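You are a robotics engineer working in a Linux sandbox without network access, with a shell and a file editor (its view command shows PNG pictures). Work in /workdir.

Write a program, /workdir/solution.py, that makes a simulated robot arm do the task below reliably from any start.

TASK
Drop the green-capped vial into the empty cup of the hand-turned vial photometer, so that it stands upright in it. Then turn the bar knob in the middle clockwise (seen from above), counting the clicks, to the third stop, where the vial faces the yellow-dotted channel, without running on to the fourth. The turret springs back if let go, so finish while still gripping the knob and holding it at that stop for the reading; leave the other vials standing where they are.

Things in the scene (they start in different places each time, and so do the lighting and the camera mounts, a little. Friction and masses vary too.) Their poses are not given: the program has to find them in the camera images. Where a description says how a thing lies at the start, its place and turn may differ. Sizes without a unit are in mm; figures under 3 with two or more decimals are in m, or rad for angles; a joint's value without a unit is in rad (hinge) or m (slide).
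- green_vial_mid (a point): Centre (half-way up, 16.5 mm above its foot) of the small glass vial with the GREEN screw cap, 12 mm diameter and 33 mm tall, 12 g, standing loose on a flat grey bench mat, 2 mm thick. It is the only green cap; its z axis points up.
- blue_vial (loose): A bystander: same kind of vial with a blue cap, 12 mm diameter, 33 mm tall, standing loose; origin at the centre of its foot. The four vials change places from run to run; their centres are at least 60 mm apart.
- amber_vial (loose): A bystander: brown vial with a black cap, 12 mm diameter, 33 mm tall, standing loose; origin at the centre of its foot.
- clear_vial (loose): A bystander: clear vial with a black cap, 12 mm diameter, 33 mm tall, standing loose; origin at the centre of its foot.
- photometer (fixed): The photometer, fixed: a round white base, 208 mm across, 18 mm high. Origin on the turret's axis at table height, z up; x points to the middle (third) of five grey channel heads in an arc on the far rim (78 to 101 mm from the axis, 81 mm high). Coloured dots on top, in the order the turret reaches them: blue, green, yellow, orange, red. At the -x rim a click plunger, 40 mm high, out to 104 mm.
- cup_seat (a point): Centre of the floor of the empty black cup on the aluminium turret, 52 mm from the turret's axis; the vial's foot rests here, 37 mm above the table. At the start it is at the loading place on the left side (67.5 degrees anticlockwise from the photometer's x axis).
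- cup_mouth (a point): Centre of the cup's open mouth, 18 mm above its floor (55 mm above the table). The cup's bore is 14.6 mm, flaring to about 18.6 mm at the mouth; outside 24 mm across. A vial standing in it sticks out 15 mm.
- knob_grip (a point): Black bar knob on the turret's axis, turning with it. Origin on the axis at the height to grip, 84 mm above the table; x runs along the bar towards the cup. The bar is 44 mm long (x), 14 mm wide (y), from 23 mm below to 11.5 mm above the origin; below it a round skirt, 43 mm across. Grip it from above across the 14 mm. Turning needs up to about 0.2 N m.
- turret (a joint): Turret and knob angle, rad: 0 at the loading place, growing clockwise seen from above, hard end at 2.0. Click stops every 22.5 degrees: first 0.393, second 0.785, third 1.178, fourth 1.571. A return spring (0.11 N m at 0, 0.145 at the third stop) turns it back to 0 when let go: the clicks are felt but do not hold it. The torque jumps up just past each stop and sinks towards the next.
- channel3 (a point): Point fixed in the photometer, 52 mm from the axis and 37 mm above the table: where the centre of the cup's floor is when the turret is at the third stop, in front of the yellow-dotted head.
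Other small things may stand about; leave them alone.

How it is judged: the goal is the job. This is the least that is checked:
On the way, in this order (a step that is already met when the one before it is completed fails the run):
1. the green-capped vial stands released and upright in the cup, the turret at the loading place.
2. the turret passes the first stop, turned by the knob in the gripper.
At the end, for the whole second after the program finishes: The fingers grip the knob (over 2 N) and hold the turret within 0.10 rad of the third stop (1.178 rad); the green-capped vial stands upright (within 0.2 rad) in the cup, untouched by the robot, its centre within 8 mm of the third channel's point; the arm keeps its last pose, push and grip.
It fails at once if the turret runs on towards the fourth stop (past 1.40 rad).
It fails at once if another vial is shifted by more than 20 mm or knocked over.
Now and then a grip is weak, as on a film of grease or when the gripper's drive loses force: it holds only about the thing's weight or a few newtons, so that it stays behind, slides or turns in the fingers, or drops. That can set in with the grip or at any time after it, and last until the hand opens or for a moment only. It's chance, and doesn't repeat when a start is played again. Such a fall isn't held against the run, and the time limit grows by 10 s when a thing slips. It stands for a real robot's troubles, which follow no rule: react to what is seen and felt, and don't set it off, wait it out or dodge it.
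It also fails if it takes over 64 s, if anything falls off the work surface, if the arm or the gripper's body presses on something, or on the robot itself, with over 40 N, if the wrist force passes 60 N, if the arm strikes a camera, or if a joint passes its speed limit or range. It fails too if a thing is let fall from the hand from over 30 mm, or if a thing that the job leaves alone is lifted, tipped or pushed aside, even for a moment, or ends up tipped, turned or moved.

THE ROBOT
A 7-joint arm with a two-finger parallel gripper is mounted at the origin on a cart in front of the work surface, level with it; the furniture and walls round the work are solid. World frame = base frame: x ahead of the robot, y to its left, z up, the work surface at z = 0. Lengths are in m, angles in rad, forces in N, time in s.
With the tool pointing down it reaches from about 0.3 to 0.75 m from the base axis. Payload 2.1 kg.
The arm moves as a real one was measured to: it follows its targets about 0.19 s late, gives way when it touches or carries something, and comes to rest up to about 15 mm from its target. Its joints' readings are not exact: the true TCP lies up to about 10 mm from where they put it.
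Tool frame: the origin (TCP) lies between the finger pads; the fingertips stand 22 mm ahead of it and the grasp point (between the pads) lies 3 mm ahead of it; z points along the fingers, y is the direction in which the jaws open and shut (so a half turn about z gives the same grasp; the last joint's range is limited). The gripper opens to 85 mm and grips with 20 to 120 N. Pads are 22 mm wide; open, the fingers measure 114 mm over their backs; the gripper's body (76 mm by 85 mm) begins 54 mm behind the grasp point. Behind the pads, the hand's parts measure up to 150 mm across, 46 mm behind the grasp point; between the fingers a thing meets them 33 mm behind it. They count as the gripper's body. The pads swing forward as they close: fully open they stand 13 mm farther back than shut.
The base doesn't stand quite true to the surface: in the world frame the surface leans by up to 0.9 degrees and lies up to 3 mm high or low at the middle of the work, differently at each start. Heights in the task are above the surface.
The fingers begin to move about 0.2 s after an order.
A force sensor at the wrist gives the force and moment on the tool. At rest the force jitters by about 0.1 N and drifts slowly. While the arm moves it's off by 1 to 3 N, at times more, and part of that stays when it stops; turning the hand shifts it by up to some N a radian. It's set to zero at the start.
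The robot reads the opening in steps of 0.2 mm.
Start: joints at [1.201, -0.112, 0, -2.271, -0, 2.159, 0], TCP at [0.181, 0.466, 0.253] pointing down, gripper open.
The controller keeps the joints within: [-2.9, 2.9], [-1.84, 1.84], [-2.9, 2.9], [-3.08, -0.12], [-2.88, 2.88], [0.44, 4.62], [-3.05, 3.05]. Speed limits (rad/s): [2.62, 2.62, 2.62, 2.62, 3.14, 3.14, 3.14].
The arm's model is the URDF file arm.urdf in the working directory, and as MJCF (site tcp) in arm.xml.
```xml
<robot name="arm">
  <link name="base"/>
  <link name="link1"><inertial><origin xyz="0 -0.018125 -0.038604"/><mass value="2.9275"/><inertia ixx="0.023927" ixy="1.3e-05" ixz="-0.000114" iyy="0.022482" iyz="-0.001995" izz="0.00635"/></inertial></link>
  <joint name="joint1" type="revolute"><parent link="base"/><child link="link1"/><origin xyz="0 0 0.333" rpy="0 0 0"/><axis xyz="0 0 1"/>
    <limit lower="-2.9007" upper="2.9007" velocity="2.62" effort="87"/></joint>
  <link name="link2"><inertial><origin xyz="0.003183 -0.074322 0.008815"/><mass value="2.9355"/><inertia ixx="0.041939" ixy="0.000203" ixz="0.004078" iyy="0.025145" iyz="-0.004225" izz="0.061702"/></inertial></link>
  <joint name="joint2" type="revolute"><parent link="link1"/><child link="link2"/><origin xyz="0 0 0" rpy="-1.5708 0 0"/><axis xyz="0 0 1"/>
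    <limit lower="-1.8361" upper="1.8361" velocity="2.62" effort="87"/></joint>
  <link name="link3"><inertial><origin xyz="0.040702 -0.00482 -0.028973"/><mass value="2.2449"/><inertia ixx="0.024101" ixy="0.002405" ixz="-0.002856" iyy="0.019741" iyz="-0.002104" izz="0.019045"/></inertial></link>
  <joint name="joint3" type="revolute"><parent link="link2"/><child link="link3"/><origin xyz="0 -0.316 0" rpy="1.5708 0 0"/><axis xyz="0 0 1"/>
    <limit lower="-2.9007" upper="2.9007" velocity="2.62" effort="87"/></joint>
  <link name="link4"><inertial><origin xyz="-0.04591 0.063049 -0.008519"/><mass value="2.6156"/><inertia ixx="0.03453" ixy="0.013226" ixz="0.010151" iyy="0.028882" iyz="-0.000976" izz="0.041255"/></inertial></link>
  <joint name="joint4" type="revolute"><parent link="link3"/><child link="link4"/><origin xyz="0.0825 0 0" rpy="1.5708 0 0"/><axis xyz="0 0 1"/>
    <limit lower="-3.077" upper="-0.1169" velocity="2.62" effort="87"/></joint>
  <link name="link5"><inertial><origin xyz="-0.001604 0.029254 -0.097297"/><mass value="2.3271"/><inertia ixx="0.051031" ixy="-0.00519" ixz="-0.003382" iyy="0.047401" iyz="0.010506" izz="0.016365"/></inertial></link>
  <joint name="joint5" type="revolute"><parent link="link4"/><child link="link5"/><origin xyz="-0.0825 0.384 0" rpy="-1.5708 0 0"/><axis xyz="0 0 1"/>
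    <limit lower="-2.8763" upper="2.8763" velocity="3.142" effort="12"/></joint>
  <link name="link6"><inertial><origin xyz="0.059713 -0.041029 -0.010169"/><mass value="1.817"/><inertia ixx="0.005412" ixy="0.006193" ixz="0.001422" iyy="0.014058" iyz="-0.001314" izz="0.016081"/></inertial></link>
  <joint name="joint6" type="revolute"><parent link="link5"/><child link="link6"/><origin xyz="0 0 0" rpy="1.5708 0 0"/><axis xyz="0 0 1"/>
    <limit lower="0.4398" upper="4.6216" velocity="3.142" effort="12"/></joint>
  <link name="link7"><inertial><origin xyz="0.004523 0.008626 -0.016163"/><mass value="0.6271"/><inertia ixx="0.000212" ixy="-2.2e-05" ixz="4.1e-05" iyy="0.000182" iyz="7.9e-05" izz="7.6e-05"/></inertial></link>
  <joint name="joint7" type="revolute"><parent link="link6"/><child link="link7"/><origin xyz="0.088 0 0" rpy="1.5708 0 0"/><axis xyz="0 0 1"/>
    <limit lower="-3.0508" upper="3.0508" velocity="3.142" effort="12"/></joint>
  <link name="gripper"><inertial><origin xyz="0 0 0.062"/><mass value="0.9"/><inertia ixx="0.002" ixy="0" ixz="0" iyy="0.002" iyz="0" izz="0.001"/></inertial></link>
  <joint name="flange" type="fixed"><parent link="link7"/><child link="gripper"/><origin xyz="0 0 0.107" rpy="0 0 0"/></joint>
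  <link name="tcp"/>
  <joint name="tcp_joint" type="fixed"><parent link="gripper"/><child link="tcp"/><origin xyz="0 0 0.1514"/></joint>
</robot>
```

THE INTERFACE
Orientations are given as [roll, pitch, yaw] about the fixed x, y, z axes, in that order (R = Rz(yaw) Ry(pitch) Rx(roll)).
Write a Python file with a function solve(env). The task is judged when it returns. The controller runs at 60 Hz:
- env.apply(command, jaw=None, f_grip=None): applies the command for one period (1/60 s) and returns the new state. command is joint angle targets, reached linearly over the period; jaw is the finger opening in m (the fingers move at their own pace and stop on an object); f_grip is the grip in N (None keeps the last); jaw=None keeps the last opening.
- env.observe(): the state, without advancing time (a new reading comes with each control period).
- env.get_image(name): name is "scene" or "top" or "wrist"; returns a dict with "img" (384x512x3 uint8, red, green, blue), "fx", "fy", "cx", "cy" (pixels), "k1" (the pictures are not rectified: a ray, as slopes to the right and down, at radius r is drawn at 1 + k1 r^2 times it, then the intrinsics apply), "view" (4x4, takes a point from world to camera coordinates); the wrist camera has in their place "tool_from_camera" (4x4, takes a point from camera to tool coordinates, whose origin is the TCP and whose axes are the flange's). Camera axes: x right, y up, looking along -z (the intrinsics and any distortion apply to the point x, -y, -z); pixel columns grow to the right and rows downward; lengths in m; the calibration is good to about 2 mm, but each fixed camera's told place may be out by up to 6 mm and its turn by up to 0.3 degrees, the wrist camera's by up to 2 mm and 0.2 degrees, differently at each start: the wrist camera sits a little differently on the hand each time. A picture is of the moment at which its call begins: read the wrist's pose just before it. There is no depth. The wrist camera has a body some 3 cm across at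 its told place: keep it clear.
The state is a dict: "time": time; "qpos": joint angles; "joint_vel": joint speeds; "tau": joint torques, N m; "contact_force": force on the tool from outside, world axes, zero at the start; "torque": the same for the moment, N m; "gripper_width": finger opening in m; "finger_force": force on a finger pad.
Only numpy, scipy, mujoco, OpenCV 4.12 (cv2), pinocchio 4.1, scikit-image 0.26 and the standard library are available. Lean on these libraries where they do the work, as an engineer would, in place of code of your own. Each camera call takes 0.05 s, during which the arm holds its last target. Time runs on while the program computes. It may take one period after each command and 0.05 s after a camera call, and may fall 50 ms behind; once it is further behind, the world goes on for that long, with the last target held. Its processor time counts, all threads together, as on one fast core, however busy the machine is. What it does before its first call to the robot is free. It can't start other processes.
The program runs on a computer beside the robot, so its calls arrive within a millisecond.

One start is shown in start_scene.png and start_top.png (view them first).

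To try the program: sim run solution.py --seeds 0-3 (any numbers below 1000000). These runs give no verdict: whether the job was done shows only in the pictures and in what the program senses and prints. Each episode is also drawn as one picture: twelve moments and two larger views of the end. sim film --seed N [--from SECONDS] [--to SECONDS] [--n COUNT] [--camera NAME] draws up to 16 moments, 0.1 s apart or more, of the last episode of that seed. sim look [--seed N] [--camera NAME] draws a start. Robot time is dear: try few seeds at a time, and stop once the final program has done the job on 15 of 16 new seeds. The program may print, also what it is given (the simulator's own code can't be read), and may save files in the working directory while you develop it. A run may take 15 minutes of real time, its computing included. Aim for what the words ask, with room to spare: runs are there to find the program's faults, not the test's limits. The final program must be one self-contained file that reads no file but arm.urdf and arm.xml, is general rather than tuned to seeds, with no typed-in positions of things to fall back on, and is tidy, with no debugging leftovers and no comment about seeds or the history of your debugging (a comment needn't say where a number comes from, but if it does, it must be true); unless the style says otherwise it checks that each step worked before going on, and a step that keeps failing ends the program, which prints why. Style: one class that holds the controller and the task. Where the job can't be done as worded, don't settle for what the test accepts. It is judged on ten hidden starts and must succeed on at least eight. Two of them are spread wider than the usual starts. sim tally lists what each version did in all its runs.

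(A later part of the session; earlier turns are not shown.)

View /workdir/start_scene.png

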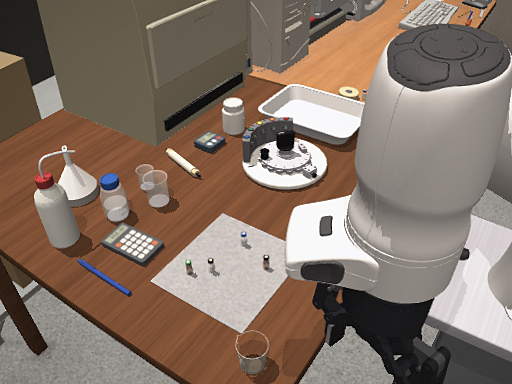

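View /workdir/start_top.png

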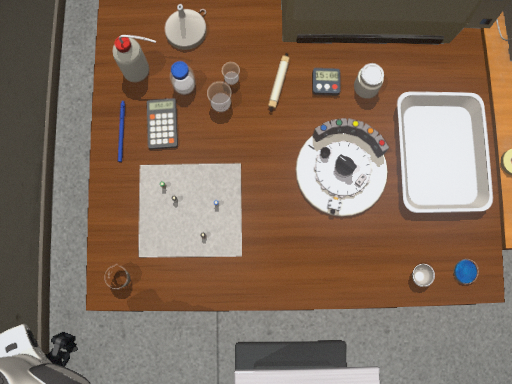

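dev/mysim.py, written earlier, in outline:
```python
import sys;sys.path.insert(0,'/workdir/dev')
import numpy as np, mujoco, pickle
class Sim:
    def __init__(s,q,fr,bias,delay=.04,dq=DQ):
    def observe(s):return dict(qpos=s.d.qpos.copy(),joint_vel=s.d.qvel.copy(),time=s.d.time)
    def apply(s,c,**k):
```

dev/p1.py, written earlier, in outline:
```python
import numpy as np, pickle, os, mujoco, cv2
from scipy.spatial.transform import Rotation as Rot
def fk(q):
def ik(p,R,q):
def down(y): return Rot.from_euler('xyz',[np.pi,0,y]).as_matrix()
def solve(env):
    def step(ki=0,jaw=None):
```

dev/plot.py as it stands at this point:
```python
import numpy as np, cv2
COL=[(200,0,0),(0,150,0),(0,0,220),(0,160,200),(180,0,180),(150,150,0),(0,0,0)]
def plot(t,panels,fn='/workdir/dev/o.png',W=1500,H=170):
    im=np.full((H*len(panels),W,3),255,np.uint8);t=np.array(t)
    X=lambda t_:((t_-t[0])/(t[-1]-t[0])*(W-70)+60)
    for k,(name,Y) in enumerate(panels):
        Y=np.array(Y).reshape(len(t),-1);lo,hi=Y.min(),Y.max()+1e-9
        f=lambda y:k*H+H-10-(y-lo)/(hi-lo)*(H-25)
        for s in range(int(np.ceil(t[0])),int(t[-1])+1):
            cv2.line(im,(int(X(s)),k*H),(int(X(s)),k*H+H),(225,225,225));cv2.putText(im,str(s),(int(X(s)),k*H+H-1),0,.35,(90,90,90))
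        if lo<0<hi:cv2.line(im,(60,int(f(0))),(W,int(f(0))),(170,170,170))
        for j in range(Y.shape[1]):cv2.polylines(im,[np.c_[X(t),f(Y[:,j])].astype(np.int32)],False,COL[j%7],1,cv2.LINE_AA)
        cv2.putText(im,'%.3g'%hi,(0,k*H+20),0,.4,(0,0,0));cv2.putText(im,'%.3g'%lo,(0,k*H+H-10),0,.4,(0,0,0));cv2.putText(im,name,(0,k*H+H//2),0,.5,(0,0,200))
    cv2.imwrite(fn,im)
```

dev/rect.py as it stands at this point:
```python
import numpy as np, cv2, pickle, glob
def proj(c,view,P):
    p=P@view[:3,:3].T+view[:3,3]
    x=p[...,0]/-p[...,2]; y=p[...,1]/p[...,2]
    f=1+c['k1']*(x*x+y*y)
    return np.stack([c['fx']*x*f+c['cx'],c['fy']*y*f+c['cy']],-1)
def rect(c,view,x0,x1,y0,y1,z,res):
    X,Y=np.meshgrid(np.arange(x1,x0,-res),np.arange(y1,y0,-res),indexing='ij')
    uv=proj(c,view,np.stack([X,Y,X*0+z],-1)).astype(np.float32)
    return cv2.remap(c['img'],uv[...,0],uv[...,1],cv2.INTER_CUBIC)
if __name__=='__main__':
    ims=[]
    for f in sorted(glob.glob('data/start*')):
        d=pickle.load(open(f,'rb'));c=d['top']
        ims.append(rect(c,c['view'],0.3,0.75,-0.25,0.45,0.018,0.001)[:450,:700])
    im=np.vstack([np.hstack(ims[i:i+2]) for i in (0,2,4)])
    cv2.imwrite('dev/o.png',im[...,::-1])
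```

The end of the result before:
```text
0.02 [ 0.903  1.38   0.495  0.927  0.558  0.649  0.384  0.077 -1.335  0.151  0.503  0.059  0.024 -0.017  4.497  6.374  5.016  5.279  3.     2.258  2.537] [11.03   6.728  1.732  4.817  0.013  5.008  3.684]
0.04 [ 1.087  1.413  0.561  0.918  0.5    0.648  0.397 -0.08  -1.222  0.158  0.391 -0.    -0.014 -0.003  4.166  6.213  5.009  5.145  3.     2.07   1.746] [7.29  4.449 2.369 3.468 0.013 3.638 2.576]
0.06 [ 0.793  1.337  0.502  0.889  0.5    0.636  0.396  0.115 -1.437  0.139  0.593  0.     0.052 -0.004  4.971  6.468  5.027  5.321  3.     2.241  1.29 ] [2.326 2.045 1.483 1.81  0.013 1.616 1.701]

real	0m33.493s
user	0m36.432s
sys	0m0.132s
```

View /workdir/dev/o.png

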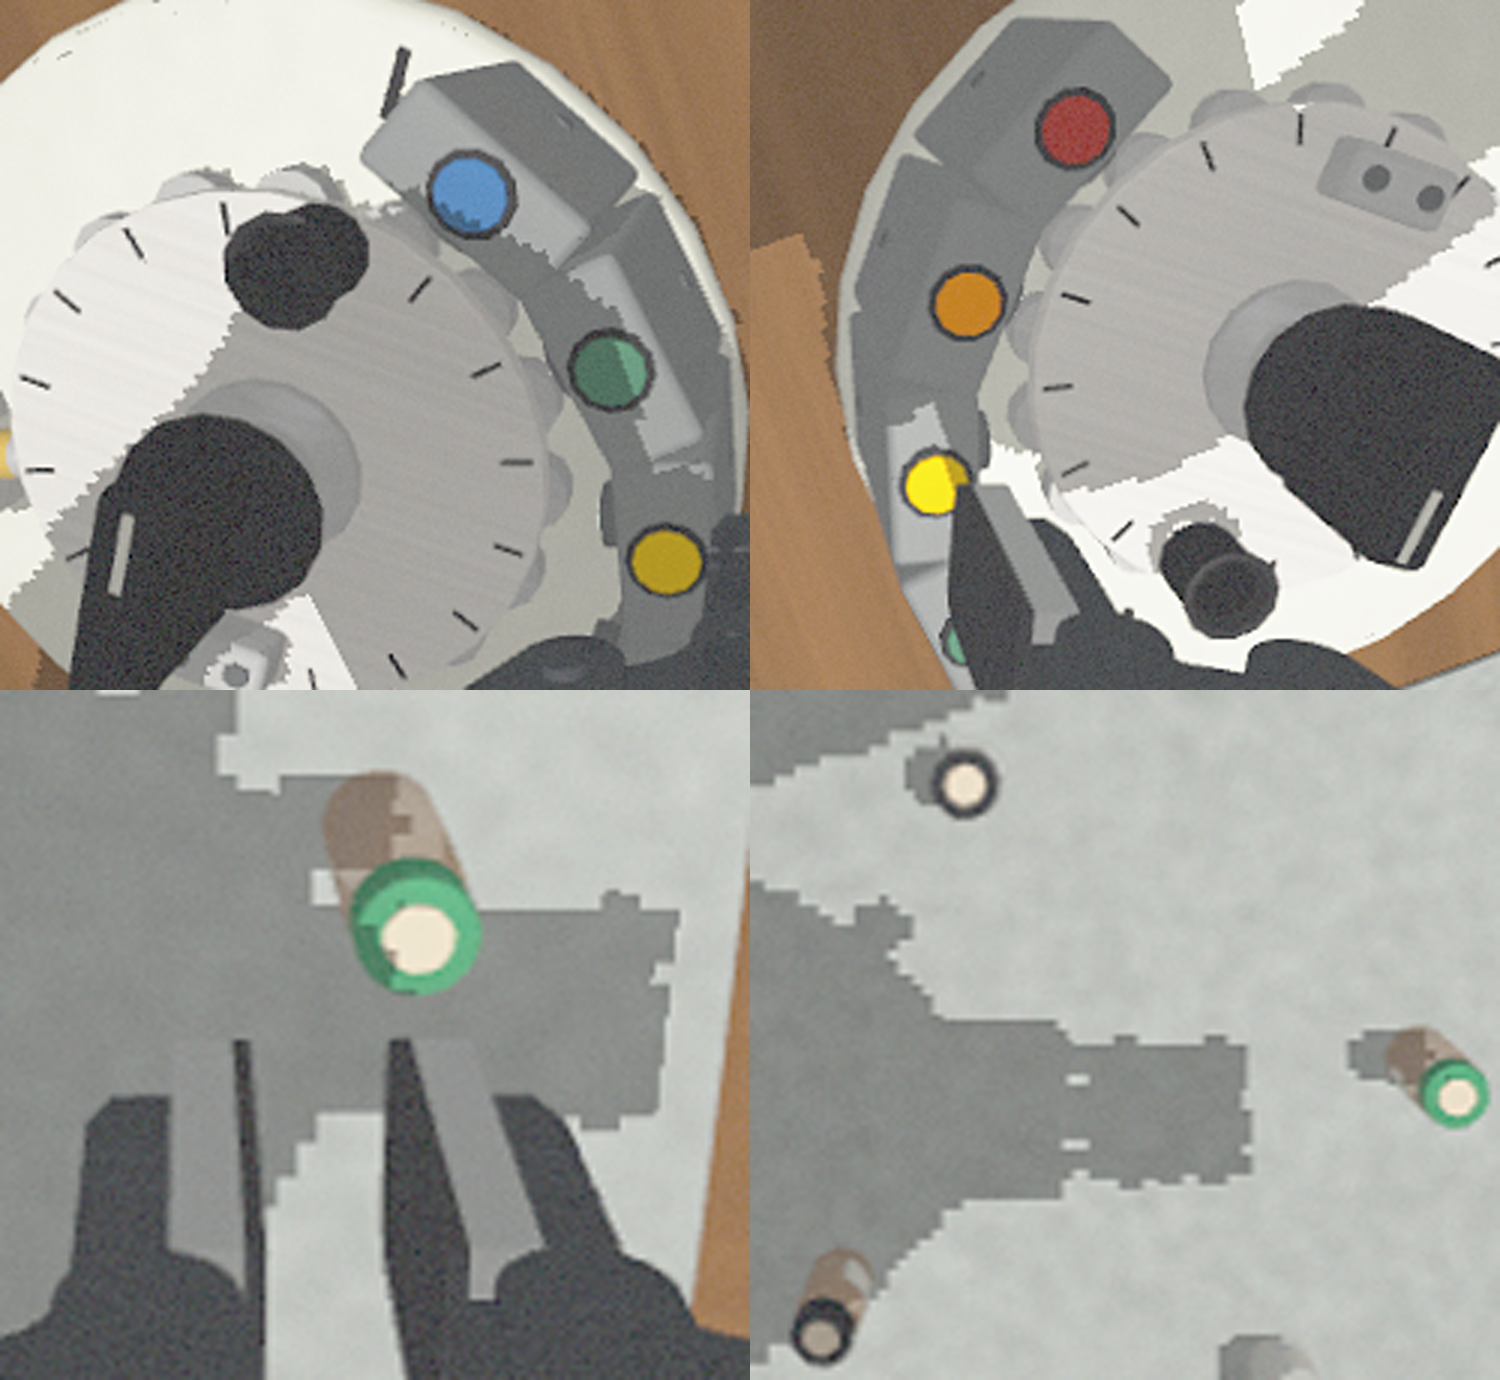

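```bash
cd /workdir; cat > dev/tune.py <<'E'
import sys;sys.path.insert(0,'/workdir/dev')
from mysim import *
from p1 import fk,ik,down,m,d
from plot import plot
from collections import deque
FR=np.array([.75,1.3,.5,.9,.5,.63,.4]);BI=np.array([0,-1.3,.1,.55,0,0,0])
q0=np.array([1.201,-.112,0,-2.271,0,2.159,0])
W=[([.5,.27,.16],0,1.6),([.53,.32,.075],.6,1.2),([.532,.318,.075],.6,.3),([.532,.318,.043],.6,.8),([.532,.318,.15],.6,.8),([.5,0,.15],-1.9,2.2),([.5,0,.11],-1.9,.7),([.498,.001,.11],-1.9,.3),([.498,.001,.08],-1.9,1.)]
tr=[];mark=[];q=q0;p0=fk(q)[:3,3];y0=1.201
for p,y,T in W:
    p=np.array(p);n=int(T*60)
    for i in range(1,n+1):
        u=i/n;u=u**3*(10-15*u+6*u*u);q=ik(p0+(p-p0)*u,down(y0+(y-y0)*u),q);tr.append(q)
    tr+=[q]*30;mark.append(len(tr)-1);p0,y0=p,y
tr=np.array(tr);V=np.gradient(tr,axis=0)*60;A=np.gradient(V,axis=0)*60
Ks=[];Ms=[];Jt=[];Ds=[]
for q in tr:
    d.qpos[:]=q;mujoco.mj_forward(m,d);J=np.zeros((6,7));mujoco.mj_jacBody(m,d,J[:3],J[3:],m.nbody-1)
    Ks.append(np.diag(KQ)+J.T*KX@J);Ds.append(np.diag(DQ)+J.T*DX@J)
    M=np.zeros((7,7))
    for j in range(7):mujoco.mj_mulM(m,d,M[j],np.eye(7)[j])
    Ms.append(M);J=np.zeros((6,7));mujoco.mj_jacSite(m,d,J[:3],J[3:],0);Jt.append(J)
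def run(x,fs=1,dl=.06,bs=1):
    kp,ki,kd,ff,fe,e0,v0=np.abs(x)
    S=Sim(q0,FR*fs,BI*bs,dl);s=S.observe();I=np.zeros(7);E=[]
    for i in range(len(tr)):
        k=max(i-4,0);e=tr[k]-s['qpos'];ev=V[k]-s['joint_vel']
        I+=ki/60*np.clip(e,-.004,.004);I=I.clip(-.06,.06)
        tau=Ds[i]@V[i]+Ms[i]@A[i]+FR*(ff*np.tanh(V[i]/v0*100)+fe*np.tanh(e/e0*1000))
        s=S.apply(tr[i]+np.linalg.solve(Ks[i],tau)+kp*e+kd*.1*ev+I)
        E.append(Jt[i]@(s['qpos']-tr[max(i-3,0)]))
    return np.array(E)*1000
def cost(x):
    c=0
    for a in[(1,.06,1),(.7,.075,.3),(1.3,.06,1.3)]:
        E=run(x,*a);n=np.linalg.norm(E[:,:3],axis=1);r=np.linalg.norm(E[:,3:],axis=1)
        c+=n.mean()+n[mark].mean()+.05*r.mean()
    return c/3
if __name__=='__main__':
    from scipy.optimize import minimize
    np.set_printoptions(precision=2,suppress=True,linewidth=150)
    for x in([0,3,0,0,0,1,1],[1.5,4,.5,0,0,1,1],[1.5,4,.5,.7,0,1,1],[1.5,4,.5,.5,.4,1,1]):print(x,cost(np.array(x,float)))
    r=minimize(cost,[1.5,4,.5,.5,.4,1,1],method='Nelder-Mead',options=dict(maxfev=200,initial_simplex=np.array([1.5,4,.5,.5,.4,1,1])*np.r_[np.ones((1,7)),1+.6*np.eye(7)]))
    print(r.x,r.fun)
    P=[]
    for a in[(1,.06,1),(.7,.075,.3),(1.3,.06,1.3)]:
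        E=run(r.x,*a);P+=[('p',E[:,:3]),('r',E[:,3:])]
    plot(np.arange(len(tr))/60,P)
E
time python3 dev/tune.py
```

View /workdir/dev/o.png

```text
[0, 3, 0, 0, 0, 1, 1] 10.19715555873715
[1.5, 4, 0.5, 0, 0, 1, 1] 3.076886631780002
[1.5, 4, 0.5, 0.7, 0, 1, 1] 1.9480954556770769
[1.5, 4, 0.5, 0.5, 0.4, 1, 1] 3.0254164792888236
[ 1.24  8.14  0.92  0.74 -0.08  1.25  1.01] 1.3194186745637042

real	1m16.678s
user	1m17.067s
sys	0m0.151s
```

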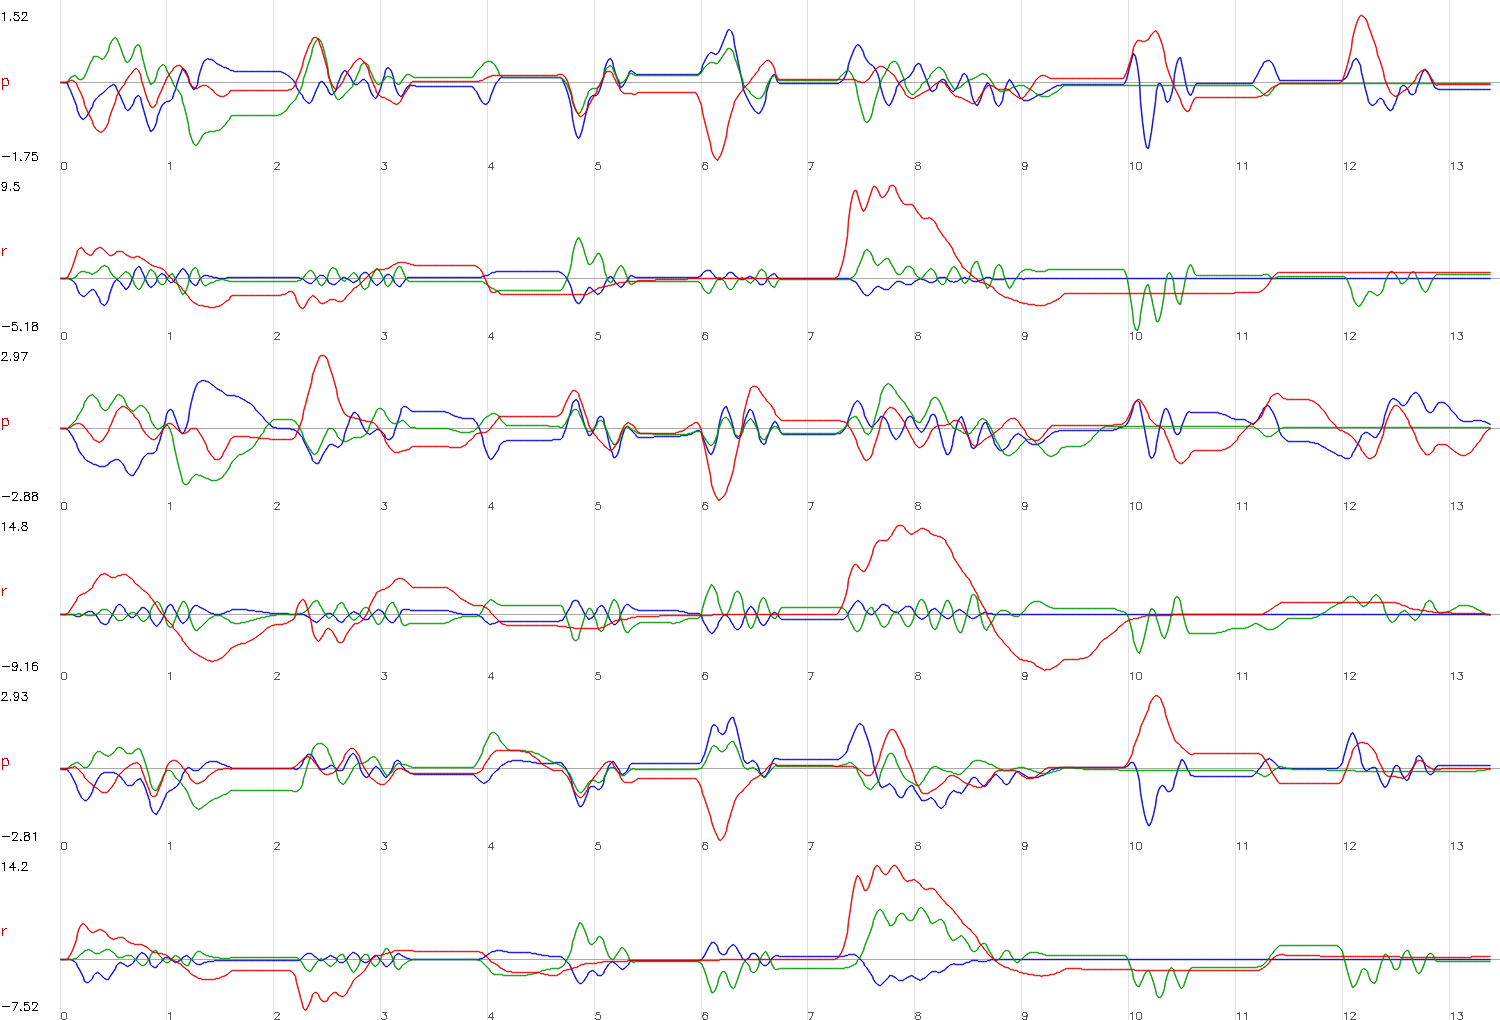

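```bash
cd /workdir; cat > dev/a4.py <<'E'
import sys;sys.path.insert(0,'dev')
from p1 import *
from rect import *
np.set_printoptions(precision=4,suppress=True,linewidth=150)
log,sh=pickle.load(open('data/p1.pkl','rb'))
H={'b':(200,235),'g':(105,170),'y':(40,68),'o':(20,40),'r':(-15,12)}
def plane(c,pose,uv,z):
    K=np.array([[c['fx'],0,c['cx']],[0,c['fy'],c['cy']],[0,0,1]])
    n=cv2.undistortPointsIter(np.array(uv,float).reshape(-1,1,2),K,np.array([c['k1'],0,0,0]),None,None,(3,30,1e-9)).reshape(-1,2)
    r=np.c_[n[:,0],-n[:,1],-np.ones(len(n))]@pose[:3,:3].T
    return pose[:3,3]+r*((z-pose[2,3])/r[:,2])[:,None]
def blobs(c,pose,z):
    hsv=cv2.cvtColor(c['img'].astype(np.float32)/255,cv2.COLOR_RGB2HSV);out=[]
    for k,(a,b) in H.items():
        mk=(((hsv[...,0]-a)%360<b-a)&(hsv[...,1]>(.25 if k=='g' else .5))&(hsv[...,2]>.17)).astype(np.uint8)
        n,l,st,ce=cv2.connectedComponentsWithStats(mk)
        for i in range(1,n):
            if st[i,4]<5 or st[i,4]>1500:continue
            p=plane(c,pose,[ce[i],ce[i]+[1,0],ce[i]+[0,1]],z);A=abs(np.cross(p[1]-p[0],p[2]-p[0])[2])*st[i,4]
            D=2000*np.sqrt(A/np.pi)
            if 5<D<17 and .3<p[0,0]<.72 and -.2<p[0,1]<.42:out.append((k,p[0,:2],round(D,1),np.median(hsv[l==i],0)))
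    return out
for f in sorted(glob.glob('data/start*')):
    c=pickle.load(open(f,'rb'))['top'];print(f)
    B=blobs(c,np.linalg.inv(c['view']),.081)
    for b in B:print('  ',*b)
for i in(4,5,6):
    c=sh[i]['wrist'];print(i)
    for b in blobs(c,sh[i]['T']@c['tool_from_camera'],.081):print('  ',*b)
E
python3 dev/a4.py
```

```text
data/start_60709867.pkl
   b [ 0.6899 -0.0021] 11.6 [212.1221   0.6537   0.5529]
   g [ 0.7063 -0.0333] 12.4 [131.       0.4286   0.4588]
   g [0.5394 0.2029] 6.3 [122.1429   0.4058   0.4824]
   y [ 0.7101 -0.0687] 13.4 [50.0787  1.      0.8863]
   o [0.6977 0.3408] 6.1 [20.4991  0.7576  0.8157]
   o [0.6415 0.2947] 9.5 [20.7955  0.7557  0.8118]
   o [ 0.5424 -0.046 ] 7.2 [34.7143  0.665   0.7961]
   r [ 0.6774 -0.1308] 12.7 [4.2841 0.8571 0.5902]
data/start_60952356.pkl
   b [0.5921 0.0054] 11.6 [215.0385   0.6831   0.5078]
   g [ 0.604  -0.0285] 11.6 [138.8562   0.4525   0.4255]
   g [0.5375 0.2506] 7.7 [127.1679   0.4      0.5588]
   y [ 0.6017 -0.0639] 11.9 [44.1702  1.      0.9294]
   r [ 0.5597 -0.1209] 13.1 [4.1979 0.8936 0.7902]
data/start_62227825.pkl
   b [0.6393 0.0068] 11.4 [214.6875   0.7011   0.6784]
   g [ 0.666  -0.0174] 12.3 [143.0385   0.4363   0.498 ]
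   g [0.5137 0.3368] 5.5 [125.7143   0.396    0.5333]
   y [ 0.6818 -0.0491] 11.8 [44.6421  1.      0.9118]
   o [ 0.684  -0.0855] 12.4 [30.0528  0.9165  0.9667]
   o [ 0.5172 -0.0815] 7.7 [37.5315  0.6013  0.7588]
   r [ 0.6725 -0.1193] 12.2 [3.1579 0.8133 0.6588]
data/start_63938858.pkl
   b [0.5571 0.049 ] 12.0 [214.5      0.6845   0.6392]
   g [0.5682 0.0151] 12.3 [138.9572   0.4298   0.4255]
   g [0.5003 0.3249] 7.2 [120.       0.3517   0.5608]
   y [ 0.5654 -0.0208] 12.3 [49.6166  1.      0.9804]
   o [0.6499 0.2884] 7.8 [20.3604  0.728   0.898 ]
   r [ 0.5214 -0.0763] 12.3 [3.1698 0.8628 0.6863]
data/start_65263393.pkl
   b [0.6807 0.0488] 11.8 [213.816    0.6859   0.7569]
   g [0.7017 0.0203] 12.7 [135.       0.4337   0.6039]
   g [0.5287 0.2329] 8.1 [113.2075   0.3478   0.651 ]
   y [ 0.7105 -0.014 ] 13.3 [60.5021  1.      0.8392]
   o [0.6977 0.3295] 9.9 [22.2222  0.7013  0.9137]
   o [0.6428 0.2866] 9.7 [23.2143  0.7143  0.9294]
   r [ 0.686  -0.0797] 13.0 [4.282  0.8892 0.8314]
data/start_66327649.pkl
   b [0.5911 0.0273] 12.3 [211.3068   0.6922   0.7353]
   g [ 0.6037 -0.0062] 11.9 [137.0221   0.4312   0.5843]
   g [0.5642 0.3061] 8.0 [126.2069   0.3765   0.6431]
   y [ 0.6029 -0.0418] 13.1 [57.4737  1.      0.8745]
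   y [ 0.4412 -0.0019] 6.2 [47.0588  0.68    0.8863]
   o [0.6948 0.3313] 9.6 [21.9231  0.7021  0.9176]
   o [0.6401 0.2883] 10.4 [22.779   0.697   0.9216]
   o [ 0.5883 -0.0747] 12.6 [37.3272  0.8992  0.902 ]
   r [ 0.5625 -0.0997] 12.6 [3.871  0.8884 0.9098]
4
   b [0.5583 0.0416] 12.1 [213.6842   0.6873   0.6431]
   g [0.5689 0.0066] 12.0 [146.6666   0.4179   0.2588]
   y [0.4489 0.0271] 8.8 [41.2987  0.6759  0.698 ]
   y [ 0.5655 -0.0288] 11.4 [44.7761  0.9303  0.5569]
5
   b [0.5579 0.042 ] 12.1 [213.6207   0.6867   0.6392]
   g [0.5685 0.0069] 12.1 [146.1818   0.4265   0.2627]
   y [ 0.5648 -0.0295] 12.6 [44.8855  0.9296  0.5569]
   o [ 0.6597 -0.1254] 15.6 [26.5714  0.6278  0.4314]
   o [ 0.5328 -0.0964] 12.1 [26.3086  0.6238  0.4157]
6
   y [ 0.5675 -0.0254] 11.9 [54.6835  0.9595  0.9686]
   o [ 0.55   -0.0574] 12.3 [28.4068  0.9394  0.651 ]
   r [ 0.5219 -0.0804] 12.2 [3.4884 0.7568 0.4353]
```

```bash
cd /workdir; cat > solution.py <<'E'
"""Put the green-capped vial into the photometer's cup and turn the knob to the third stop."""
from collections import deque
from itertools import combinations

import cv2
import mujoco
import numpy as np
from scipy.interpolate import CubicSpline
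from scipy.optimize import least_squares
from scipy.spatial.transform import Rotation

DT = 1 / 60
UP = np.array([0.0, 0.0, 1.0])

# The arm's servo, approximately as fitted to a recorded motion.
JOINT_STIFFNESS = np.array([40.0, 30, 50, 25, 35, 25, 10])
JOINT_DAMPING = np.array([4.0, 6, 5, 5, 3, 2, 1])
HAND_STIFFNESS = np.array([400.0, 400, 400, 15, 15, 15])
HAND_DAMPING = np.array([37.0, 37, 37, 2, 2, 2])
JOINT_FRICTION = np.array([0.75, 1.3, 0.5, 0.9, 0.5, 0.63, 0.4])
SERVO_DELAY = 4                 # control periods
JOINT_SPEED = 1.6
JOINT_MARGIN = 0.05
ALL_JOINTS = np.ones(7)
LAST_JOINT = np.eye(7)[6]
NO_JOINTS = np.zeros(7)

# Hand.
FINGERTIP = 0.022               # ahead of the TCP
JAW_OPEN = 0.032
VIAL_GRIP, KNOB_GRIP = 30.0, 80.0

# Vial.
VIAL_HEIGHT, VIAL_WIDTH, MAT = 0.033, 0.012, 0.002
CAP_LEVEL = MAT + VIAL_HEIGHT
GRIP_DEPTH = 0.0115             # fingertips below the top of the cap

# Photometer, in its own frame.
CUP_ANGLE = np.radians(67.5)
OUTWARD = np.array([np.cos(CUP_ANGLE), np.sin(CUP_ANGLE), 0.0])
CUP_SEAT = 0.052 * OUTWARD + 0.037 * UP
CUP_MOUTH = 0.052 * OUTWARD + 0.055 * UP
CUP_RADIUS = 0.012
DOT_LEVEL, DOT_WIDTH = 0.0815, 0.012
DOTS = np.array([[0.092 * np.cos(a), 0.092 * np.sin(a), DOT_LEVEL]
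                 for a in np.radians([45, 22.5, 0, -22.5, -45])])
KNOB_LEVEL, KNOB_WIDTH = 0.084, 0.014
CLICK = np.radians(22.5)
WANTED_STOP = 3

# Colours: hue from, hue to (degrees), least saturation.
GREEN = (100, 175, 0.25)
DOT_COLOURS = [(195, 240, 0.45), GREEN, (37, 75, 0.6), (18, 44, 0.75), (-20, 14, 0.55)]

TRAVEL_LEVEL = 0.15


class StepFailed(Exception):
    """A step did not work; the message says why."""


class PhotometerTask:
    """Arm controller, perception and task sequence.

    Hand poses are [x, y, z, roll, pitch, yaw] in the frame given by the joint readings.
    """

    def __init__(self, env):
        self.env = env
        self.model = mujoco.MjModel.from_xml_path("arm.xml")
        self.data = mujoco.MjData(self.model)
        self.state = env.observe()
        self.reference = self.state["qpos"].copy()
        self.sent = deque([(self.reference, np.zeros(7))] * (SERVO_DELAY + 1), SERVO_DELAY + 1)
        self.integral = np.zeros(7)
        self.feedback = ALL_JOINTS
        self.wrenches = deque(maxlen=6)
        self.jaw, self.grip = JAW_OPEN, VIAL_GRIP
        self.photometer = None
        self.vial = None

    # ---------------------------------------------------------------- kinematics

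    def forward(self, q):
        """TCP frame at joint angles q."""
        self.data.qpos[:] = q
        mujoco.mj_kinematics(self.model, self.data)
        mujoco.mj_comPos(self.model, self.data)
        return self.frame(self.data.site_xmat[0].reshape(3, 3), self.data.site_xpos[0])

    def inverse(self, pose, q):
        """Joint angles for a hand pose, starting from q and keeping the elbow up."""
        rotation = Rotation.from_euler("xyz", pose[3:]).as_matrix()
        jac = np.zeros((6, 7))
        weight = np.array([1, 1, 0.05, 1, 1, 1, 1])
        for _ in range(30):
            tcp = self.forward(q)
            error = np.r_[pose[:3] - tcp[:3, 3], cv2.Rodrigues(rotation @ tcp[:3, :3].T)[0].ravel()]
            if np.abs(error).max() < 2e-5:
                return q
            mujoco.mj_jacSite(self.model, self.data, jac[:3], jac[3:], 0)
            q = q + (jac * weight).T @ np.linalg.solve(jac * weight @ jac.T + 1e-6 * np.eye(6), error)
        raise StepFailed(f"the hand cannot reach {np.round(pose, 3)}")

    @staticmethod
    def frame(rotation, origin):
        result = np.eye(4)
        result[:3, :3], result[:3, 3] = rotation, origin
        return result

    @staticmethod
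    def transform(frame, points):
        return np.asarray(points) @ frame[:3, :3].T + frame[:3, 3]

    @staticmethod
    def wrap(angle, centre=0.0):
        return (angle - centre + np.pi) % (2 * np.pi) - np.pi + centre

    @staticmethod
    def heading(angle):
        return np.array([np.cos(angle), np.sin(angle), 0.0])

    def down(self, point, yaw, pitch=0.0):
        """Pose pointing down, its yaw on the turn that the last joint can reach."""
        return np.r_[point, np.pi, pitch, self.wrap(yaw, np.arctan2(point[1], point[0]))]

    def pose_at(self, q):
        tcp = self.forward(q)
        roll, pitch, yaw = Rotation.from_matrix(tcp[:3, :3]).as_euler("xyz")
        return np.r_[tcp[:3, 3], self.wrap(roll, np.pi), pitch, self.wrap(yaw, q[0] + q[2] - q[6])]

    def shifted(self, offset):
        """The present target pose, moved by a world offset."""
        return self.pose_at(self.reference) + np.r_[offset, 0, 0, 0]

    # ---------------------------------------------------------------- control

    def step(self, q, velocity=NO_JOINTS, acceleration=NO_JOINTS):
        """Track one reference sample: feedforward through the servo model, plus PID."""
        self.data.qpos[:] = q
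        mujoco.mj_fwdPosition(self.model, self.data)
        jac, inertial = np.zeros((6, 7)), np.zeros(7)
        mujoco.mj_jacBody(self.model, self.data, jac[:3], jac[3:], self.model.body("gripper").id)
        mujoco.mj_mulM(self.model, self.data, inertial, acceleration)
        stiffness = np.diag(JOINT_STIFFNESS) + jac.T * HAND_STIFFNESS @ jac
        damping = np.diag(JOINT_DAMPING) + jac.T * HAND_DAMPING @ jac
        torque = inertial + damping @ velocity + 0.7 * JOINT_FRICTION * np.tanh(velocity / 0.01)

        self.reference = q
        self.sent.append((q, velocity))
        error = (self.sent[0][0] - self.state["qpos"]) * self.feedback
        rate_error = (self.sent[0][1] - self.state["joint_vel"]) * self.feedback
        self.integral = np.clip(self.integral + 7 * DT * np.clip(error, -0.004, 0.004), -0.06, 0.06)
        command = q + np.linalg.solve(stiffness, torque) + 1.1 * error + 0.06 * rate_error + self.integral
        self.state = self.env.apply(command, jaw=self.jaw, f_grip=self.grip)
        self.wrenches.append(np.r_[self.state["contact_force"], self.state["torque"]])

    def wrench(self):
        return np.mean(self.wrenches, axis=0)

    def hold(self, seconds):
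        for _ in range(round(seconds / DT)):
            self.step(self.reference)

    def settle(self, tolerance=0.0005, timeout=0.8):
        """Wait until the hand rests at its target."""
        target = self.forward(self.reference)[:3, 3]
        self.hold(0.12)
        for _ in range(round(timeout / DT)):
            error = np.linalg.norm(self.forward(self.state["qpos"])[:3, 3] - target)
            if error < tolerance and np.abs(self.state["joint_vel"]).max() < 0.01:
                return
            self.step(self.reference)

    def plan(self, poses, q):
        """Joint path on [0, 1] from q through the poses, with rounded corners, and its length."""
        corners = np.array([self.pose_at(q), *poses])
        legs = np.diff(corners, axis=0)
        spans = np.linalg.norm(legs[:, :3], axis=1) + 0.1 * np.linalg.norm(legs[:, 3:], axis=1) + 1e-6
        knots = np.linspace(0, 1, int(np.clip(spans.sum() / 0.02, 4, 30)))
        at = np.r_[0, np.cumsum(spans)] / spans.sum()
        path = [q]
        for u in knots[1:]:
            path.append(self.inverse(np.array([np.interp(u, at, c) for c in corners.T]), path[-1]))
        low, high = self.model.jnt_range.T
        if (np.array(path) < low + JOINT_MARGIN).any() or (np.array(path) > high - JOINT_MARGIN).any():
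            raise StepFailed("a move would leave the joints' range")
        return CubicSpline(knots, path), np.linalg.norm(legs[:, :3], axis=1).sum()

    def follow(self, path, duration, stop=None):
        """Run along a joint path with smooth ends; False if stop() cut the move short."""
        count = round(duration / DT)
        speed = np.sin(np.pi / 2 * np.clip(np.minimum(*(np.linspace(0, 1, count + 1)[::s] for s in (1, -1)))
                                           / 0.35, 0, 1)) ** 2
        samples = path(np.cumsum(speed) / speed.sum())
        velocities = np.gradient(samples, DT, axis=0)
        for sample in zip(samples, velocities, np.gradient(velocities, DT, axis=0)):
            self.step(*sample)
            if stop is not None and stop():
                return False
        return True

    def move(self, *poses, speed=0.35, stop=None):
        """Move through the poses; False if stop() cut the move short."""
        path, length = self.plan(poses, self.reference)
        swing = np.abs(path(path.x, 1)).max()
        duration = max(1.55 * length / speed, 1.55 * swing / JOINT_SPEED, 2.8 * np.sqrt(length), 0.3)
        return self.follow(path, duration, stop)

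    def move_guarded(self, pose, speed, limit):
        """Move until the force changes by more than the limit; False on such a contact."""
        rest = self.wrench()[:3]
        free = self.move(pose, speed=speed, stop=lambda: np.linalg.norm(self.wrench()[:3] - rest) > limit)
        if not free:
            self.stay()
        return free

    def stay(self):
        """Take the place where the arm is as its target."""
        self.reference = self.state["qpos"].copy()
        self.sent.extend([(self.reference, np.zeros(7))] * self.sent.maxlen)

    def set_jaw(self, opening, grip=None):
        """Order an opening and wait until the fingers have stopped."""
        self.jaw, self.grip = opening, grip or self.grip
        self.hold(0.3)
        widths = deque(maxlen=8)
        for _ in range(90):
            self.step(self.reference)
            widths.append(self.state["gripper_width"])
            if len(widths) == widths.maxlen and np.ptp(widths) < 0.0003:
                return

    # ---------------------------------------------------------------- camera geometry

    def shoot(self, name):
        """A picture, with its camera's frame and an HSV copy."""
        tcp = self.forward(self.env.observe()["qpos"])
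        shot = dict(self.env.get_image(name), tcp=tcp)
        shot["frame"] = tcp @ shot["tool_from_camera"] if name == "wrist" else np.linalg.inv(shot["view"])
        shot["hsv"] = cv2.cvtColor(shot["img"].astype(np.float32) / 255, cv2.COLOR_RGB2HSV)
        self.state = self.env.observe()
        return shot

    def project(self, shot, points):
        local = self.transform(np.linalg.inv(shot["frame"]), points)
        slopes = local[..., :2] / local[..., 2:] * [-1, 1]
        slopes = slopes * (1 + shot["k1"] * (slopes ** 2).sum(-1, keepdims=True))
        return slopes * [shot["fx"], shot["fy"]] + [shot["cx"], shot["cy"]]

    @staticmethod
    def rays(shot, pixels):
        matrix = np.array([[shot["fx"], 0, shot["cx"]], [0, shot["fy"], shot["cy"]], [0, 0, 1]])
        slopes = cv2.undistortPoints(np.array(pixels, float).reshape(-1, 1, 2), matrix,
                                     np.array([shot["k1"], 0, 0, 0])).reshape(-1, 2)
        return np.c_[slopes * [1, -1], -np.ones(len(slopes))] @ shot["frame"][:3, :3].T

    def on_level(self, shot, pixels, level):
        """Where the pixels' rays meet a horizontal plane."""
        eye, rays = shot["frame"][:3, 3], self.rays(shot, pixels)
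        return eye + rays * ((level - eye[2]) / rays[:, 2:])

    # ---------------------------------------------------------------- perception

    @staticmethod
    def colour_mask(shot, colour):
        hue, saturation, value = cv2.split(shot["hsv"])
        first, last, least = colour
        hue = np.where(hue > 300, hue - 360, hue)
        return (hue > first) & (hue < last) & (saturation > least) & (value > 0.1)

    def blobs(self, shot, mask, level, smallest, largest):
        """Whole blobs whose equivalent diameter, on a horizontal plane, is within limits."""
        count, labels, stats, centres = cv2.connectedComponentsWithStats(mask.astype(np.uint8))
        found = []
        for i in np.flatnonzero(stats[1:, 4] >= 4) + 1:
            x, y, w, h, area = stats[i]
            if x == 0 or y == 0 or x + w == mask.shape[1] or y + h == mask.shape[0]:
                continue
            point, right, below = self.on_level(shot, centres[i] + [[0, 0], [1, 0], [0, 1]], level)
            width = 2 * np.sqrt(area * abs(np.cross(right - point, below - point)[2]) / np.pi)
            if smallest < width < largest:
                pixels = np.argwhere(labels[y:y + h, x:x + w] == i)[:, ::-1] + [x, y]
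                found.append({"pixel": centres[i], "point": point, "width": width, "pixels": pixels})
        return found

    def spread(self, shot, blob, level):
        """Lengths of a blob along its short and its long axis, and the long axis."""
        variances, axes = np.linalg.eigh(np.cov(self.on_level(shot, blob["pixels"], level)[:, :2].T))
        return *(4 * np.sqrt(np.abs(variances))), np.r_[axes[:, 1], 0]

    def match_dots(self, shot, level, whole_only):
        """The largest set of coloured blobs laid out like the dots: pixels by index, and a frame."""
        seen = []
        for index, colour in enumerate(DOT_COLOURS):
            for blob in self.blobs(shot, self.colour_mask(shot, colour), level, 0.008, 0.016):
                short, long, _ = self.spread(shot, blob, level)
                if not whole_only or (short > 0.92 * long and blob["width"] > 0.96 * np.sqrt(short * long)):
                    seen.append((index, blob))
        best, best_frame = {}, None
        for (i, a), (j, b) in combinations(seen, 2):
            span, model_span = b["point"] - a["point"], DOTS[j] - DOTS[i]
            if i == j or abs(np.linalg.norm(span) / np.linalg.norm(model_span) - 1) > 0.12:
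                continue
            yaw = np.arctan2(span[1], span[0]) - np.arctan2(model_span[1], model_span[0])
            turn = Rotation.from_euler("z", yaw)
            frame = self.frame(turn.as_matrix(), (a["point"] + b["point"] - turn.apply(DOTS[i] + DOTS[j])) / 2)
            dots = self.transform(frame, DOTS)
            agree = {k: c["pixel"] for k, c in seen if np.linalg.norm(c["point"] - dots[k]) < 0.007}
            if len(agree) > len(best):
                best, best_frame = agree, frame
        return best, best_frame

    def fit_photometer(self, shot, guess, points, pixels, tilt_doubt, height_doubt):
        """Photometer frame that best projects its points onto the pixels, near a guess."""
        def moved(x):
            return guess @ self.frame(Rotation.from_rotvec(x[3:]).as_matrix(), x[:3])

        def residuals(x):
            misses = (self.project(shot, self.transform(moved(x), points)) - pixels).ravel()
            return np.r_[misses / 0.2, x[2] / height_doubt, x[3:5] / tilt_doubt]

        fit = least_squares(residuals, np.zeros(6), method="lm", x_scale=0.01)
        if np.abs(fit.fun[:-3]).max() * 0.2 > 2.5:
            raise StepFailed("what was seen of the photometer does not fit its shape")
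        return moved(fit.x)

    def on_photometer(self, point):
        return self.transform(self.photometer, point)

    def cup_bearing(self):
        outward = self.photometer[:3, :3] @ OUTWARD
        return np.arctan2(outward[1], outward[0])

    def refine_photometer(self, shot):
        """Update the photometer's frame from the dots in a wrist picture; False if too few show."""
        dots, _ = self.match_dots(shot, self.on_photometer(DOTS[2])[2], whole_only=True)
        if len(dots) < 2:
            return False
        self.photometer = self.fit_photometer(shot, self.photometer, DOTS[list(dots)],
                                              np.array(list(dots.values())), 0.002, 0.002)
        return True

    def find_cup(self, shot):
        """Pixel of the centre of the cup's mouth, seen from straight above, or None."""
        mouth = self.on_photometer(CUP_MOUTH)
        u, v = np.round(self.project(shot, mouth)).astype(int)
        near = shot["hsv"][max(v - 35, 0):v + 35, max(u - 35, 0):u + 35, 2]
        if near.size == 0:
            return None
        black = np.percentile(near, 10)
        for blob in self.blobs(shot, shot["hsv"][..., 2] < black + 0.13, mouth[2], 0.016, 0.028):
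            if np.linalg.norm(blob["point"] - mouth) < 0.008:
                hull = cv2.convexHull(self.on_level(shot, blob["pixels"], mouth[2])[:, :2].astype(np.float32) * 1000)
                moments = cv2.moments(hull)
                if abs(np.sqrt(moments["m00"] / np.pi) / 1000 - CUP_RADIUS) < 0.0015:
                    centre = np.array([moments["m10"], moments["m01"]]) / moments["m00"] / 1000
                    return self.project(shot, np.r_[centre, mouth[2]])
        return None

    def green_blobs(self, shot, level):
        """Cap-sized green blobs, other than the photometer's green dot."""
        found = self.blobs(shot, self.colour_mask(shot, GREEN), level, 0.004, 0.018)
        dot = self.on_level(shot, self.project(shot, self.on_photometer(DOTS[1])), level)[0]
        return [blob for blob in found if np.linalg.norm(blob["point"] - dot) > 0.014]

    def find_septum(self, shot, expected, radius):
        """Pixel of the pale centre of the green cap whose top is near the expected point, or None."""
        for blob in self.green_blobs(shot, expected[2]):
            if np.linalg.norm(blob["point"] - expected) > radius:
                continue
            inside = np.zeros(shot["img"].shape[:2], np.uint8)
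            cv2.fillConvexPoly(inside, cv2.convexHull(blob["pixels"].astype(np.int32)), 1)
            inside[blob["pixels"][:, 1], blob["pixels"][:, 0]] = 0
            inside = cv2.morphologyEx(inside, cv2.MORPH_OPEN, np.ones((3, 3), np.uint8))
            holes = self.blobs(shot, inside, expected[2], 0.0045, 0.009)
            if holes:
                return max(holes, key=lambda hole: hole["width"])["pixel"]
        return None

    # ---------------------------------------------------------------- task steps

    def survey_bench(self):
        """Rough places of the photometer and the green vial, from the top camera."""
        shot = self.shoot("top")
        dots, guess = self.match_dots(shot, DOT_LEVEL, whole_only=False)
        if len(dots) < 3:
            raise StepFailed("the photometer's dots are not in the top picture")
        self.photometer = self.fit_photometer(shot, guess, DOTS[list(dots)], np.array(list(dots.values())),
                                              1e-4, 1e-4)
        caps = [b for b in self.green_blobs(shot, CAP_LEVEL) if 0.25 < np.linalg.norm(b["point"]) < 0.8]
        if not caps:
            raise StepFailed("no green cap is in the top picture")
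        self.vial = max(caps, key=lambda blob: blob["width"])["point"]

    def survey_photometer(self):
        """Full pose of the photometer, with the wrist camera straight above the cup."""
        for _ in range(3):
            bearing = self.cup_bearing()
            self.move(self.down(self.on_photometer(-0.008 * OUTWARD + 0.17 * UP), bearing + np.pi), speed=0.5)
            self.settle(0.002)
            shot = self.shoot("wrist")
            if not self.refine_photometer(shot):
                continue
            dots, _ = self.match_dots(shot, self.on_photometer(DOTS[2])[2], whole_only=True)
            if len(dots) < 3:
                continue
            self.photometer = self.fit_photometer(shot, self.photometer, DOTS[list(dots)],
                                                  np.array(list(dots.values())), 0.002, 0.02)
            cup = self.find_cup(shot)
            if cup is not None:
                self.photometer = self.fit_photometer(shot, self.photometer, np.r_[DOTS[list(dots)], [CUP_MOUTH]],
                                                      np.array([*dots.values(), cup]), 0.02, 0.02)
                return
        raise StepFailed("the wrist camera cannot make out the cup and the dots")

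    def pick_vial(self):
        """Grip the standing vial by its cap; return the cap's top in the tool frame."""
        yaw = self.cup_bearing() + np.pi
        views = []
        for ahead in (0.06, -0.005):
            self.move(self.down(np.r_[self.vial[:2], 0.13] + ahead * self.heading(yaw), yaw))
            self.settle(0.002)
            shot = self.shoot("wrist")
            pixel = self.find_septum(shot, self.vial, 0.03)
            if pixel is None:
                raise StepFailed("no standing green vial under the hand")
            views.append((shot, pixel))
            self.vial = self.on_level(shot, pixel, self.vial[2])[0]
        self.vial = least_squares(lambda p: np.concatenate([self.project(s, p) - px for s, px in views]),
                                  self.vial, method="lm").x
        self.move(self.down(self.vial + (FINGERTIP + 0.012) * UP, yaw))
        self.settle()
        shot = self.shoot("wrist")
        pixel = self.find_septum(shot, self.vial, 0.01)
        print("tri", self.vial, self.on_level(shot, pixel, self.vial[2])[0])
        self.vial = self.on_level(shot, pixel, self.vial[2])[0]
        if not self.move_guarded(self.down(self.vial + (FINGERTIP - GRIP_DEPTH) * UP, yaw), 0.06, 5):
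            raise StepFailed("the fingers met something on the way down to the vial")
        self.settle()
        self.set_jaw(0.0, VIAL_GRIP)
        print("grip", self.state["gripper_width"], self.state["finger_force"])
        shot = self.shoot("wrist")
        pixel = self.find_septum(shot, self.vial, 0.01)
        return self.transform(np.linalg.inv(shot["tcp"]), self.on_level(shot, pixel, self.vial[2])[0])

    def cap_in_hand(self, shot, cap):
        expected = self.transform(shot["tcp"], cap)
        pixel = self.find_septum(shot, expected, 0.012)
        if pixel is None:
            raise StepFailed("the vial is not in the hand")
        return self.transform(np.linalg.inv(shot["tcp"]), self.on_level(shot, pixel, expected[2])[0])

    def foot_at(self, point, cap):
        """Pose that puts the held vial's foot at a point of the photometer."""
        pose = self.down(self.on_photometer(point), self.cup_bearing() + np.pi)
        pose[:3] -= Rotation.from_euler("xyz", pose[3:]).apply(cap + VIAL_HEIGHT * UP)
        return pose

    def insert_vial(self, cap):
        self.move(self.shifted(0.07 * UP), speed=0.2)
        print("lifted", cap, self.cap_in_hand(self.shoot("wrist"), cap))
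        gate = 0.14 * self.heading(CUP_ANGLE + 0.3) + 0.072 * UP
        self.move(self.foot_at(gate, cap), self.foot_at(CUP_MOUTH + 0.014 * UP, cap), speed=0.3)
        for clearance in (0.005, 0.003):
            self.settle()
            shot = self.shoot("wrist")
            before = self.on_photometer(CUP_MOUTH)
            print(self.refine_photometer(shot), (self.on_photometer(CUP_MOUTH) - before) * 1000)
            cap = self.cap_in_hand(shot, cap)
            print("cap", cap)
            self.move(self.foot_at(CUP_MOUTH + clearance * UP, cap), speed=0.05)
        self.settle()
        free = self.move_guarded(self.foot_at(CUP_SEAT + 0.001 * UP, cap), 0.025, 4)
        self.hold(0.15)
        foot = self.transform(np.linalg.inv(self.photometer) @ self.forward(self.state["qpos"]), cap + VIAL_HEIGHT * UP)
        print("insert", free, (foot - CUP_SEAT) * 1000)
        self.set_jaw(0.026)
        self.move(self.shifted(0.03 * UP), speed=0.15)
        self.settle(0.002)
        shot = self.shoot("wrist")
        top = self.on_photometer(CUP_SEAT + VIAL_HEIGHT * UP)
        pixel = self.find_septum(shot, top, 0.01)
        print("seated", (self.on_level(shot, pixel, top[2])[0] - top) * 1000)

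    def turn_knob(self):
        bearing = self.cup_bearing()
        above = self.on_photometer(TRAVEL_LEVEL * UP)
        self.jaw = 0.036
        self.move(self.shifted((TRAVEL_LEVEL - self.pose_at(self.reference)[2]) * UP))
        self.move(self.down(above, bearing))
        self.settle(0.002)
        before = self.on_photometer(KNOB_LEVEL * UP)
        print(self.refine_photometer(self.shoot("wrist")), (self.on_photometer(KNOB_LEVEL * UP) - before) * 1000, self.cup_bearing() - bearing)
        knob = (before + self.on_photometer(KNOB_LEVEL * UP)) / 2
        if not self.move_guarded(self.down(knob + 0.006 * UP, bearing), 0.1, 8):
            raise StepFailed("the fingers met something on the way down to the knob")
        self.settle()
        self.feedback = NO_JOINTS
        self.set_jaw(0.0, KNOB_GRIP)
        print("knob", self.state["gripper_width"], self.state["finger_force"], self.wrench())
        self.feedback = LAST_JOINT
        self.follow(CubicSpline([0, 1], [self.reference, self.reference + (WANTED_STOP * CLICK + 0.06) * LAST_JOINT]), 3.5)
        self.hold(0.5)
        self.follow(CubicSpline([0, 1], [self.reference, self.reference - 0.06 * LAST_JOINT]), 0.5)
        self.hold(0.5)
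        self.shoot("wrist")
        self.shoot("scene")

    def run(self):
        try:
            self.survey_bench()
            self.survey_photometer()
            self.insert_vial(self.pick_vial())
            self.turn_knob()
        except StepFailed as failure:
            print(f"Stopped: {failure}")


def solve(env):
    PhotometerTask(env).run()
E
cat > dev/rec.py <<'E'
import pickle, traceback, numpy as np, os
np.set_printoptions(precision=4,suppress=True,linewidth=150)
class Rec:
    def __init__(s,env):s.env=env;s.log=[];s.shots=[];s.task=None
    def observe(s):return s.env.observe()
    def apply(s,c,jaw=None,f_grip=None):
        st=s.env.apply(c,jaw=jaw,f_grip=f_grip);s.log.append(dict(st,cmd=c,jaw=jaw,ref=s.task.sent[1][0]));return st
    def get_image(s,n):
        st=s.env.observe();im=s.env.get_image(n);s.shots.append((n,st,im));return im
def load():
    g={'__name__':'sol'};exec(compile(open('/workdir/solution.py').read(),'solution.py','exec'),g);return g
def solve(env):
    g=load();r=Rec(env);r.task=t=g['PhotometerTask'](r)
    try:t.run()
    except Exception:print(traceback.format_exc())
    n='/workdir/data/run_%d.pkl'%(int(r.shots[0][2]['img'].sum())%100000)
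    pickle.dump((r.log,r.shots),open(n,'wb'));print(n)
E
cat > dev/show.py <<'E'
import sys;sys.path.insert(0,'/workdir/dev')
from p1 import *
from plot import plot
log,sh=pickle.load(open('/workdir/data/run_%s.pkl'%sys.argv[1],'rb'))
if len(sys.argv)>3: log=[l for l in log if float(sys.argv[2])<l['time']<float(sys.argv[3])];sh=[s for s in sh if float(sys.argv[2])<s[1]['time']<float(sys.argv[3])]
g=lambda k:np.array([l[k] for l in log])
P=np.array([fk(q)[:3,3] for q in g('qpos')]);R=np.array([fk(q)[:3,3] for q in g('ref')])
plot(g('time'),[('err',(P-R)*1000),('z',P[:,2]),('F',g('contact_force')),('Mz',g('torque')[:,2]),('q7',g('qpos')[:,6]),('w',g('gripper_width').clip(0,.04)),('ff',g('finger_force'))],H=150)
ims=[]
for n,s,i in sh[:16]:
    im=i['img'][...,::-1].copy();cv2.putText(im,'%.1f'%s['time'],(5,20),0,.6,(255,255,255),2);ims.append(im)
while len(ims)%4:ims.append(ims[0]*0)
cv2.imwrite('/workdir/dev/i.png',np.vstack([np.hstack(ims[i:i+4]) for i in range(0,len(ims),4)]))
E
sim run dev/rec.py --seeds 0
```

```text
seed 0: ran (31.0 s)
  peaks (forces smoothed over 0.04 s; joint_speed as a share of its limit): {'wrist_N': 13.01, 'joint_speed': 0.51}
  printed:
    tri [0.5118 0.3267 0.0422] [0.5109 0.3272 0.0422]
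    grip 0.009202 30.01525953412056
    lifted [0.0006 0.0001 0.0105] [0.0006 0.0002 0.0105]
    True [-1.1516  1.2966  0.2508]
    cap [0.0006 0.0001 0.0105]
    True [-0.0688  0.185  -0.0742]
    cap [0.0006 0.0002 0.0105]
    insert True [-0.286  -0.1218  1.2196]
    seated [-0.1384 -0.0965 -0.    ]
    True [2.308  0.254  1.0089] -0.0007073807197592874
    knob 0.012626 81.7579972743988 [ 2.0562 -0.4381 -2.727  -0.2945 -0.6559  0.0613]
    /workdir/data/run_38858.pkl
seed 0 drawn, picture: /workdir/pics/film_8_0.png
1 run
```

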